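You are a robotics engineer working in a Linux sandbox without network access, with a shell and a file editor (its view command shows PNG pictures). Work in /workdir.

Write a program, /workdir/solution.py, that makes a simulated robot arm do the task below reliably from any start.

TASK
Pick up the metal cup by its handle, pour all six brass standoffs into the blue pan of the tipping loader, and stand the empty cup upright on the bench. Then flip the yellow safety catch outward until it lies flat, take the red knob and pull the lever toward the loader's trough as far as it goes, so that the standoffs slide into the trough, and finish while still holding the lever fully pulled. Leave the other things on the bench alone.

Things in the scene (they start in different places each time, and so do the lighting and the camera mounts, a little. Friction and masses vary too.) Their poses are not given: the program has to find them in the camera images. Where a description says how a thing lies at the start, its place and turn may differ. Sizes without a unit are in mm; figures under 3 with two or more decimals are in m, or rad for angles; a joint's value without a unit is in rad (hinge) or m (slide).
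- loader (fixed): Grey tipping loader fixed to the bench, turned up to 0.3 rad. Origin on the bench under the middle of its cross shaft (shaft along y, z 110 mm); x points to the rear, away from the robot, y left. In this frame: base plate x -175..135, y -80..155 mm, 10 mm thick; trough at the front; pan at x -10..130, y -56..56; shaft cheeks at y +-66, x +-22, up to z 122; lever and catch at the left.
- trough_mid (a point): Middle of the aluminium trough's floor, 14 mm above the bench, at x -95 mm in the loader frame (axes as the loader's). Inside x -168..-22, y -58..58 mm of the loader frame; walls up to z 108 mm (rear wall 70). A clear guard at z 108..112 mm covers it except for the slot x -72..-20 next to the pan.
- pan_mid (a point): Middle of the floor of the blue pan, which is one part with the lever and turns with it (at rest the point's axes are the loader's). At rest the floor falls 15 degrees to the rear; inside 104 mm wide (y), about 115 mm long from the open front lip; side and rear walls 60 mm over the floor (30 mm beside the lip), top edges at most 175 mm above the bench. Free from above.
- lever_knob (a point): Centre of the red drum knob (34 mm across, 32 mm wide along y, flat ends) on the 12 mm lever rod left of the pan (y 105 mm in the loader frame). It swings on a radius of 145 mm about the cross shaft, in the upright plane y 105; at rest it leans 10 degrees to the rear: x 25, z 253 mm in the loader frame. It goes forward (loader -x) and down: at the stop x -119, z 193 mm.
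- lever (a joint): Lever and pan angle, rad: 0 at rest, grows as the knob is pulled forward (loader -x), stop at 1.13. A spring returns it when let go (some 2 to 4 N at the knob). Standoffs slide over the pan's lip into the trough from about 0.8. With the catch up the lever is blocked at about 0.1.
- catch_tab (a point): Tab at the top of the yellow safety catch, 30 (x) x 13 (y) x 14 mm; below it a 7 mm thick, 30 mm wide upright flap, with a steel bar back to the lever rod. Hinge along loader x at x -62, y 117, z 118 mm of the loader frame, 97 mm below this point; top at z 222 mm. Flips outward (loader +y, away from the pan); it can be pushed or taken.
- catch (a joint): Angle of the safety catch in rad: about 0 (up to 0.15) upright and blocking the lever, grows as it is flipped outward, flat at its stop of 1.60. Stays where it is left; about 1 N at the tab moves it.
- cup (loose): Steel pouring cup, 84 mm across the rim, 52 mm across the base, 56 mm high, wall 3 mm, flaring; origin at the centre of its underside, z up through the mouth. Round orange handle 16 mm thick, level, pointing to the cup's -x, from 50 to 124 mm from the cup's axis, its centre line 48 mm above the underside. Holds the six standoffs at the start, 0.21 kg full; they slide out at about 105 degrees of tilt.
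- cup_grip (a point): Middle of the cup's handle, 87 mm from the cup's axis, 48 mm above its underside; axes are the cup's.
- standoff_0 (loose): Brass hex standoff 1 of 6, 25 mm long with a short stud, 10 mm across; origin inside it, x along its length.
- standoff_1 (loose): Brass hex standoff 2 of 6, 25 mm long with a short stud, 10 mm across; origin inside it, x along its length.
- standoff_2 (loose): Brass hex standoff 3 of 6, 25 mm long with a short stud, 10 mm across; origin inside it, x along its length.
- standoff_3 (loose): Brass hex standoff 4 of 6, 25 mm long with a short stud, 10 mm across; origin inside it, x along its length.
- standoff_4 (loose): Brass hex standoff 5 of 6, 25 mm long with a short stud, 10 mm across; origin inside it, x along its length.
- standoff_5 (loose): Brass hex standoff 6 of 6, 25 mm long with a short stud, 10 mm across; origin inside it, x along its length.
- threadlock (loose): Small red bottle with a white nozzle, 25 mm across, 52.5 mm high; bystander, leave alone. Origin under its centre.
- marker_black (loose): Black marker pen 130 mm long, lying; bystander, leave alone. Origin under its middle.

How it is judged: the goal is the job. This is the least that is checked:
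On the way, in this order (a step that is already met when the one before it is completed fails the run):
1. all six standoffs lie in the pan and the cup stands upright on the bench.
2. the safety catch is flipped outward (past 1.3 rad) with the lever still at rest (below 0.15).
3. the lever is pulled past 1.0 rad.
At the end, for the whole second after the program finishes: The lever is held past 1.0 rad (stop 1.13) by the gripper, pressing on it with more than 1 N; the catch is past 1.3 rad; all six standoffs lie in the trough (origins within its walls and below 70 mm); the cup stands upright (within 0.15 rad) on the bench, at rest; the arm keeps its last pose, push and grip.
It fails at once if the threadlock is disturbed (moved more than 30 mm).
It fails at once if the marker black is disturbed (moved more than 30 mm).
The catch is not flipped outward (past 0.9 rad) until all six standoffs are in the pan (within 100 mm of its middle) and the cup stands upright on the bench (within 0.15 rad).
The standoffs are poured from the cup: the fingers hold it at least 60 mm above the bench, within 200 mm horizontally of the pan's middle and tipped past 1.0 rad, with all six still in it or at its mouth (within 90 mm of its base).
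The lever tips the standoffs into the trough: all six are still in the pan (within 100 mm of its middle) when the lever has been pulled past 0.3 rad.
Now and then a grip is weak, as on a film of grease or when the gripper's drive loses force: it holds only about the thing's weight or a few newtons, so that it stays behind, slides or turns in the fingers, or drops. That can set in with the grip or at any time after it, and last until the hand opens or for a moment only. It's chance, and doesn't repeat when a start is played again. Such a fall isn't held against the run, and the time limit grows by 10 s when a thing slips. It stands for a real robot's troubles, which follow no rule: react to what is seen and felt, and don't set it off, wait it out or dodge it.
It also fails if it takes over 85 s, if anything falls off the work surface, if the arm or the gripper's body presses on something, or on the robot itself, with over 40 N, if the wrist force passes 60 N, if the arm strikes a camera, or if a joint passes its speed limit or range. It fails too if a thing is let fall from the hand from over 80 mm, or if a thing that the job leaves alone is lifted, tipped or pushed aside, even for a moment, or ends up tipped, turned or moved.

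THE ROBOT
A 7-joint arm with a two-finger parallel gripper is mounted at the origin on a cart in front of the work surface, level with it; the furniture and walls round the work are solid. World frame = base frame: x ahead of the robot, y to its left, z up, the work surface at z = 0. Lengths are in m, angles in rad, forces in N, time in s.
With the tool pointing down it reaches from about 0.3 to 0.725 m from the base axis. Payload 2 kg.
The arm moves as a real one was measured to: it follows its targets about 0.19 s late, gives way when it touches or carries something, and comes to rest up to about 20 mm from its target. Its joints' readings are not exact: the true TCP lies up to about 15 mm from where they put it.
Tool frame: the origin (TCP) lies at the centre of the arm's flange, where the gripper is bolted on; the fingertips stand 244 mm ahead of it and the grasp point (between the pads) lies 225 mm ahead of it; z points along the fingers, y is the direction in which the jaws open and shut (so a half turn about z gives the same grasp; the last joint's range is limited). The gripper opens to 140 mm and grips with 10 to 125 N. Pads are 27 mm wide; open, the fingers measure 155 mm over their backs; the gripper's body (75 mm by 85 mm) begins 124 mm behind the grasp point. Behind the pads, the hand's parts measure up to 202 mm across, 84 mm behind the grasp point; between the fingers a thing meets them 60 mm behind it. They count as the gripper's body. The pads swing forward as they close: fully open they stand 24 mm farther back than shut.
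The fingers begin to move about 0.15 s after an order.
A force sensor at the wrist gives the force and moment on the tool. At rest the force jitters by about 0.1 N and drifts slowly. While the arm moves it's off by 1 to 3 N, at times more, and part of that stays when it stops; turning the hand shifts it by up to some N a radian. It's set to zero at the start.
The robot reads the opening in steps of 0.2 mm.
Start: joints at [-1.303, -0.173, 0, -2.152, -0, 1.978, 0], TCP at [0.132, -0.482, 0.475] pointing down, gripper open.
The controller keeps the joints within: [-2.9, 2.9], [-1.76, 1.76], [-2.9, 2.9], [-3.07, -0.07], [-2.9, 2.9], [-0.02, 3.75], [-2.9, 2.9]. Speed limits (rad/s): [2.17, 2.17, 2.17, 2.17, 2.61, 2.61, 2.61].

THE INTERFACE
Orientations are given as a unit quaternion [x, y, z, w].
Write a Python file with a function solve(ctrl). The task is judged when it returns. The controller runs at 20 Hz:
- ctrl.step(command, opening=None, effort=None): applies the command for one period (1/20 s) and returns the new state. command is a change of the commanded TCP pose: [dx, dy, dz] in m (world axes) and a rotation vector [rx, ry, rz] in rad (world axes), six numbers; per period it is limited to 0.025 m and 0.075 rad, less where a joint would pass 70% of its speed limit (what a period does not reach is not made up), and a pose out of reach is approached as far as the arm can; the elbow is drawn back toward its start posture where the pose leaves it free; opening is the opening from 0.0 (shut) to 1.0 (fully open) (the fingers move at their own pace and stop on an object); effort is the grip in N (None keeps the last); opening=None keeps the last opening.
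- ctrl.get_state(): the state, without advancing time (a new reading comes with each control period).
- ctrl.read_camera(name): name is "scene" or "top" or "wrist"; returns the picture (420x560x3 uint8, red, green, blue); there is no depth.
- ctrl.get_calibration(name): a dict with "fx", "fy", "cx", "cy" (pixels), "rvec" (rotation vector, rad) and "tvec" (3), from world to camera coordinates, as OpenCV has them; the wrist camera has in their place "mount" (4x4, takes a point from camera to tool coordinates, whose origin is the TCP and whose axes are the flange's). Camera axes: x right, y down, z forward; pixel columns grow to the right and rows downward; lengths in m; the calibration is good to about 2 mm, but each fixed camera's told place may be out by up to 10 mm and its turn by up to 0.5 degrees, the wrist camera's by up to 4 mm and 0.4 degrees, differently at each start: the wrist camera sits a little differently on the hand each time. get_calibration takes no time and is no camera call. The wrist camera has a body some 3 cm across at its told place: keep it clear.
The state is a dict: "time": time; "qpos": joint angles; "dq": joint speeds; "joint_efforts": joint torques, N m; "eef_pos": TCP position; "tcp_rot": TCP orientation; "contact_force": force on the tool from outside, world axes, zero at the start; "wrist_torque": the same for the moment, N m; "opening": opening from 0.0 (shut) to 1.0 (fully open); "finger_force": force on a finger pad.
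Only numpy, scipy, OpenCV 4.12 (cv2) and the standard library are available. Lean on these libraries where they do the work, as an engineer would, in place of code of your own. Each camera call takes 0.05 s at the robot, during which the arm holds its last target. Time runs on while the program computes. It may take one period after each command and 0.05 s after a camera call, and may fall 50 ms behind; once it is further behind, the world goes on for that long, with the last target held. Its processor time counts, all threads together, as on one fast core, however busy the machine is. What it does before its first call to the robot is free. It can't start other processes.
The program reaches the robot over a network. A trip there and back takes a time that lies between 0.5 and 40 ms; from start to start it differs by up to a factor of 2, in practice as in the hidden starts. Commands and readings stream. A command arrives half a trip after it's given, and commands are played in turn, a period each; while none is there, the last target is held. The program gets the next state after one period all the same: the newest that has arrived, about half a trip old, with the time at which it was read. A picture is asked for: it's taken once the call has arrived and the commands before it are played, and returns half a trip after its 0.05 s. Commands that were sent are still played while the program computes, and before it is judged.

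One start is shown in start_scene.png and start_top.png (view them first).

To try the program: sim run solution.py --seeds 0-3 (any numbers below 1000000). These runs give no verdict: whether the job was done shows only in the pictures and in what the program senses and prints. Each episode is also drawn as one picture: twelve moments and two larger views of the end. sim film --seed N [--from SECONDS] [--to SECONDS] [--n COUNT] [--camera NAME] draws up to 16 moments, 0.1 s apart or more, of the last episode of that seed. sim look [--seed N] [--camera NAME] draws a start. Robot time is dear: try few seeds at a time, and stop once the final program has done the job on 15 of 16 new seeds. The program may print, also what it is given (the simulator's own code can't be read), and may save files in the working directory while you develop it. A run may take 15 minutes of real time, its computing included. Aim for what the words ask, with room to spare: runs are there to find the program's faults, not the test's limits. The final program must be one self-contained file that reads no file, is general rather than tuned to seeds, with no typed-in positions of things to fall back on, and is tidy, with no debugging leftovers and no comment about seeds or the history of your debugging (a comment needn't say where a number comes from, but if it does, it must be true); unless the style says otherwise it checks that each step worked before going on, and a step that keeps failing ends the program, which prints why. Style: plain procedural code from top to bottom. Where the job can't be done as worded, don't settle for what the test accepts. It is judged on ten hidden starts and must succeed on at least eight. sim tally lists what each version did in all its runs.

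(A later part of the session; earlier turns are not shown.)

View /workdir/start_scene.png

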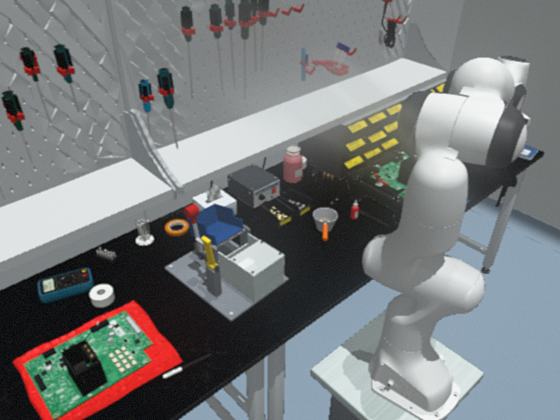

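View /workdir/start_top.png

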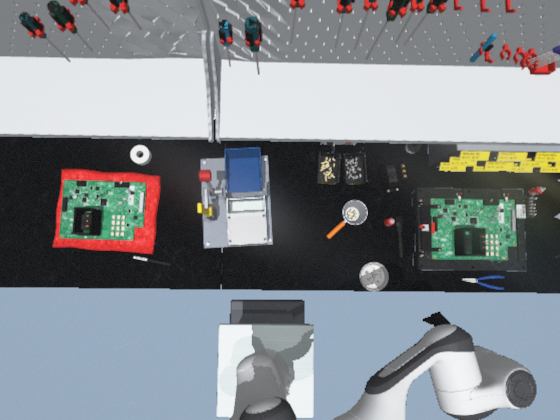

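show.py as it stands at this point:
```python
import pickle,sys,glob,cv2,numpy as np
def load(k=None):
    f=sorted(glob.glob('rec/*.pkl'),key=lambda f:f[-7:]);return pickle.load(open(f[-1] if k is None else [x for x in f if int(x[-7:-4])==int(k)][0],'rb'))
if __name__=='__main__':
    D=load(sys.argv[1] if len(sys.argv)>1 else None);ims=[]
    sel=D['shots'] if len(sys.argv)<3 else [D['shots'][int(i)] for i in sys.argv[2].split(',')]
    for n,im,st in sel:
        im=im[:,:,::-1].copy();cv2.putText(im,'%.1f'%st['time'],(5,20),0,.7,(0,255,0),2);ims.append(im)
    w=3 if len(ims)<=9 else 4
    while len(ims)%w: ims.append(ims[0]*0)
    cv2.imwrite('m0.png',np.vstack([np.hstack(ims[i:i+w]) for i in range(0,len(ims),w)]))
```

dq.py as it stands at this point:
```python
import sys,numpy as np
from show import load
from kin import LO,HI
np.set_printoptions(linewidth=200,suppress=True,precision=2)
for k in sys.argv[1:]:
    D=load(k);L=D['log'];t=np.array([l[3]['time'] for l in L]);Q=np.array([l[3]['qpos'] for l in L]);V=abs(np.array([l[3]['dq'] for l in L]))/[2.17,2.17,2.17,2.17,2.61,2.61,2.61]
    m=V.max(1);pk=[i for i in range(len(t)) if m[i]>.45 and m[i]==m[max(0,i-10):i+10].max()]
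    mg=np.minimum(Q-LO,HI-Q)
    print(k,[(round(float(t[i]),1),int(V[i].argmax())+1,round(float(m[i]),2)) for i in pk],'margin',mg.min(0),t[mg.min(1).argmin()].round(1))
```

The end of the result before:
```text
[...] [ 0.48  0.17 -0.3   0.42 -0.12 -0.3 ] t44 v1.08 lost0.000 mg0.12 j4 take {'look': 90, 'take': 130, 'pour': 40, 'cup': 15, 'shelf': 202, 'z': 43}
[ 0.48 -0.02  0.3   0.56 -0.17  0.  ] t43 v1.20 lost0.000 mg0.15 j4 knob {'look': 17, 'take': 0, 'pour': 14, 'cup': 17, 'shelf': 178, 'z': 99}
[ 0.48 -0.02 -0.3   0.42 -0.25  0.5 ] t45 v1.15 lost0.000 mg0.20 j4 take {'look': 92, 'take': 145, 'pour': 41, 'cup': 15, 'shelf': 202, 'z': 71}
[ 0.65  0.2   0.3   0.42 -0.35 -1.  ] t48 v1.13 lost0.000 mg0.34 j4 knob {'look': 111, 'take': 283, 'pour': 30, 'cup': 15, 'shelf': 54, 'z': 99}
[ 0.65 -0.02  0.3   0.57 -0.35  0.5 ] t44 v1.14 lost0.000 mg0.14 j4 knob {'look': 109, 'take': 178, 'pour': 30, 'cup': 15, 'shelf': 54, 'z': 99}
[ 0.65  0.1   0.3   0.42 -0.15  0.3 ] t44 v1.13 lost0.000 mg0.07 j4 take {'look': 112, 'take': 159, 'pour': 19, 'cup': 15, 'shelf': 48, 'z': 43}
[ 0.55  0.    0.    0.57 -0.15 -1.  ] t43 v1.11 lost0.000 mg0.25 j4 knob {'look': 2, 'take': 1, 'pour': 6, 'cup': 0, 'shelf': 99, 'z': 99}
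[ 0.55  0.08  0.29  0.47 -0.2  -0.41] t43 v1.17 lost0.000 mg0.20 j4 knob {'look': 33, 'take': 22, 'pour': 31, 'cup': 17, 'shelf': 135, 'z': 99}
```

```bash
cd /workdir; cat > ends.py <<'E'
# per run: pan before the catch, cup after set-down, final wrist view with the brass enhanced
import sys,cv2,numpy as np
from show import load
rows=[]
for k in sys.argv[1:]:
    D=load(k);W=[s for s in D['shots'] if s[0]=='wrist'];op=[s for s in W if s[2]['opening']>.95];cu=[s for s in W if .8<s[2]['opening']<.9]
    pan=op[min(1,len(op)-1)][1];fin=W[-1][1]
    b=cv2.cvtColor(fin,cv2.COLOR_RGB2LAB)[:,:,2].astype(float);b=np.clip((cv2.GaussianBlur(b,(0,0),.8)-128)*14+40,0,255).astype(np.uint8)
    ims=[pan[90:370,110:470],cu[-1][1][90:370,180:400],fin[60:340,0:400],cv2.cvtColor(b,cv2.COLOR_GRAY2RGB)[60:340,0:280]]
    r=np.hstack(ims)[:,:,::-1].copy();cv2.putText(r,k,(5,22),0,.8,(0,255,0),2);rows.append(r)
cv2.imwrite('m0.png',np.vstack(rows))
E
cat solution.py wrap.py > dev.py; sim run dev.py --seeds 2,5,6,23; python3 ends.py 5 6 7 8; python3 dq.py 5 6 7 8
```

View /workdir/m0.png

```text
seed 2: ran (48.07 s, 0.05 s of it while the program computed)
  peaks (forces smoothed over 0.04 s; joint_speed as a share of its limit): {'wrist_N': 13.78, 'joint_speed': 0.5}
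  printed:
    0.1 top [0.646 0.077] -0.28 0.077 [ 0.544 -0.122] -0.43
    5.1 loader [0.6515 0.0671 0.0105] 0.1 0.74 0
    7.6 cup [ 5.464e-01 -1.337e-01 -3.000e-04] [ 0.0071 -0.0096 -0.0003 -0.0069] 0.39 85.0 615
    10.4 grip 0.01254 77.9254487156868
    11.2 slip px 0.7071067811865532
    13.8 slip px 1.0
    15.2 sight [-0.01    0.001  -0.0124] 0.8
    15.3 slip px 1.0
    18.2 sight [-0.0149 -0.     -0.0141] 0.39
    22.3 slip px 1.4142135623731065
    24.6 down [ 0.0002 -0.0014  0.0006] 4.84745312362287
    27.2 cup [ 5.469e-01 -1.334e-01  5.000e-04] [0.0003 0.0005 0.0008 0.0119] 0.34 108.0 0
    30.3 loader [0.6525 0.0666 0.011 ] 0.1 0.75 1171
    34.9 catch [-2.7 -1.1  6.2] [-0.0595  0.1903  0.1191]
    37.6 loader [0.6526 0.067  0.0106] 1.59 0.61 1168
    46.6 pull -13.220741865636485 0.030324 52.56451386027038
    46.6 knob [ 0.0036  0.0022 -0.0101] 0.55 1.1754153823869604 0
    46.7 Done: the lever is held at its stop.
    rec 99505096_005
seed 5: ran (69.58 s, 0.06 s of it while the program computed)
  peaks (forces smoothed over 0.04 s; joint_speed as a share of its limit): {'wrist_N': 6.8, 'joint_speed': 0.49}
  printed:
    0.1 top [0.649 0.124] -0.05 0.062 [ 0.476 -0.249] 0.31
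    5.2 loader [0.6573 0.1217 0.0079] 0.12 0.47 0
    8.9 cup [ 0.4788 -0.261   0.0006] [-0.0008 -0.0123  0.0006 -0.021 ] 0.26 121.0 409
    12.8 grip 0.01254 77.9413890838623
    13.6 slip px 1.0
    16.6 slip px 2.121320343559603
    18.1 sight [-0.0096 -0.0047 -0.0027] 0.31
    18.1 slip px 31.0
    21.5 slip px 1.0
    23.8 down [ 0.0004 -0.0041  0.0011] 3.5265525028291385
    26.5 cup [ 0.4778 -0.2628  0.001 ] [-0.0015 -0.0015  0.0004  0.0139] 0.34 139.0 595
    30.4 grip 0.01254 77.9483999311924
    31.2 slip px 0.7071067811865532
    34.2 slip px 7.089650183246988
    35.7 sight [-0.0095 -0.0042 -0.003 ] 0.3
    35.8 slip px 32.0
    39.1 slip px 7.062177826491052
    41.1 down [ 0.0017 -0.0033  0.0113] 7.530756263584857
    43.9 cup [ 0.4754 -0.2695  0.0015] [-0.0042 -0.0057  0.0005 -0.027 ] 0.24 131.0 574
    47.8 grip 0.01254 77.92766824364662
    48.6 slip px 0.5176380902050255
    51.7 slip px 3.0
    53.1 sight [-0.0097 -0.0047 -0.0029] 0.46
    53.2 slip px 31.0
    56.6 slip px 1.0
    58.9 down [ 0.0007 -0.0034  0.0009] 3.757566611032403
    61.6 cup [ 0.4754 -0.2715  0.0016] [-0.0006 -0.0019  0.0002  0.0089] 0.25 127.0 726
    65.5 grip 0.015732 3.2874713838100433
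    66.5 The grip on the handle did not hold.
    68.2 cup [ 0.4755 -0.2718  0.0018] [-0.     -0.0003  0.0002 -0.0002] 0.24 126.0 757
    68.2 Stopped: the cup could not be emptied.
    rec 98556300_008
seed 6: ran (63.54 s, 0.06 s of it while the program computed)
  peaks (forces smoothed over 0.04 s; joint_speed as a share of its limit): {'wrist_N': 7.97, 'joint_speed': 0.52}
  printed:
    0.1 top [0.479 0.165] -0.07 0.233 [ 0.546 -0.286] -0.23
    5.2 loader [0.4886 0.1616 0.0114] 0.05 0.86 0
    9.4 cup [ 0.5497 -0.2926  0.0051] [ 0.0049 -0.0054  0.0051 -0.0232] 0.34 186.0 194
    13.3 grip 0.012311999999999998 77.9937931895256
    14.1 slip px 7.020299829125975
    17.1 slip px 15.999999999999943
    19.7 slip px 6.830831138144447
    21.7 down [ 0.0015 -0.0006  0.0134] 7.477330526604417
    24.5 cup [ 0.5447 -0.2935  0.0056] [-0.0046 -0.0021  0.0005  0.0039] 0.37 199.0 126
    28.4 grip 0.012311999999999998 77.99195811152458
    29.2 slip px 0.7071067811865532
    32.2 slip px 15.999999999999943
    34.8 slip px 0.707106781186539
    37.2 down [ 0.0016 -0.0001  0.0021] 4.624469708074005
    39.9 cup [ 0.5453 -0.2931  0.0066] [0.0005 0.0005 0.001  0.0268] 0.29 191.0 141
    43.8 grip 0.012311999999999998 77.95695662498474
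    44.6 slip px 0.25881904510254117
    47.6 slip px 15.999999999999943
    50.2 slip px 0.25881904510254117
    52.5 down [ 0.0015 -0.0003  0.0022] 3.869638615082413
    55.4 cup [ 0.5456 -0.293   0.0063] [ 0.0003  0.0002 -0.0004  0.0273] 0.35 204.0 99
    59.3 grip 0.014592 25.393568873405457
    60.3 The grip on the handle did not hold.
    62.2 cup [ 0.5452 -0.2943  0.0068] [-0.0001 -0.0013  0.0005  0.0159] 0.26 208.0 101
    62.2 Stopped: the cup could not be emptied.
    rec 95370363_006
seed 23: ran (81.28 s)
  peaks (forces smoothed over 0.04 s; joint_speed as a share of its limit): {'wrist_N': 14.51, 'joint_speed': 0.5}
  printed:
    0.1 top [0.62 0.06] 0.09 0.093 [ 0.49  -0.124] 0.5
    4.8 loader [0.6261 0.0619 0.0146] 0.05 0.53 0
    7.7 cup [ 0.4972 -0.1258  0.0052] [ 0.0053 -0.0045  0.0052 -0.0044] 0.31 155.0 495
    11.4 grip 0.012084000000000001 78.19632411003113
    12.3 slip px 0.44828773608401207
    15.3 slip px 33.0
    17.8 slip px 0.7071067811865532
    20.2 down [ 0.0027 -0.0031  0.0009] 3.1313459439769242
    22.8 cup [ 0.499  -0.1277  0.0061] [ 0.0007 -0.0025  0.0009  0.0252] 0.29 157.0 653
    26.6 grip 0.012084000000000001 78.83714497089386
    27.4 slip px 0.7071067811864964
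    30.4 slip px 32.0
    33.0 slip px 0.7071067811864964
    35.3 down [ 0.0026 -0.003   0.0006] 3.042314385059492
    37.9 cup [ 0.5022 -0.1317  0.0064] [ 0.0008 -0.0051  0.0002 -0.0162] 0.31 163.0 656
    41.8 grip 0.011856 79.03370305895805
    42.7 slip px 1.0
    45.7 slip px 6.196152422706632
    47.2 sight [-0.0049 -0.008  -0.0109] 0.45
    47.2 slip px 1.0
    50.2 sight [-0.0103 -0.0048 -0.0175] 0.43
    54.7 slip px 1.0
    57.0 down [ 0.0025 -0.0029  0.0002] 3.0335394425699627
    59.8 cup [ 0.5048 -0.1336  0.007 ] [ 0.0014 -0.0028  0.0006  0.0145] 0.28 187.0 0
    62.7 loader [0.6261 0.0615 0.015 ] 0.05 0.44 1026
    68.2 catch [-0.2 -0.   1.9] [-0.0608  0.1893  0.114 ]
    70.7 loader [0.6279 0.0621 0.0145] 1.59 0.53 1025
    79.8 pull -13.353120318346749 0.030096 52.53746254951693
    79.9 knob [ 0.0017  0.0041 -0.0108] 0.22 1.1868483060902735 0
    80.0 Done: the lever is held at its stop.
    rec 93924531_007
seed 2 drawn, picture: /workdir/pics/film_37_2.png
seed 5 drawn, picture: /workdir/pics/film_37_5.png
seed 6 drawn, picture: /workdir/pics/film_37_6.png
seed 23 drawn, picture: /workdir/pics/film_37_23.png
4 run
5 [(8.2, 7, 0.5)] margin [1.6  0.77 2.05 0.55 1.78 1.15 1.64] 2.6
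6 [(10.2, 5, 0.51), (23.8, 4, 0.5), (25.3, 5, 0.49), (39.3, 4, 0.5), (40.7, 5, 0.49), (54.7, 4, 0.51), (56.2, 5, 0.49), (61.4, 4, 0.53)] margin [1.6  1.   2.25 0.52 2.1  0.95 2.31] 56.6
7 [(8.3, 6, 0.47), (22.2, 4, 0.48), (23.5, 6, 0.47), (37.3, 4, 0.48), (38.7, 6, 0.48), (59.1, 4, 0.5)] margin [1.6  0.84 2.38 0.15 1.77 0.63 1.97] 39.2
8 [(9.7, 6, 0.47), (25.9, 4, 0.48), (27.3, 6, 0.47), (43.2, 4, 0.48), (44.7, 6, 0.47), (61.0, 4, 0.48), (62.4, 6, 0.47), (67.6, 4, 0.48)] margin [1.6  0.86 2.15 0.24 1.84 0.63 1.99] 27.8
```

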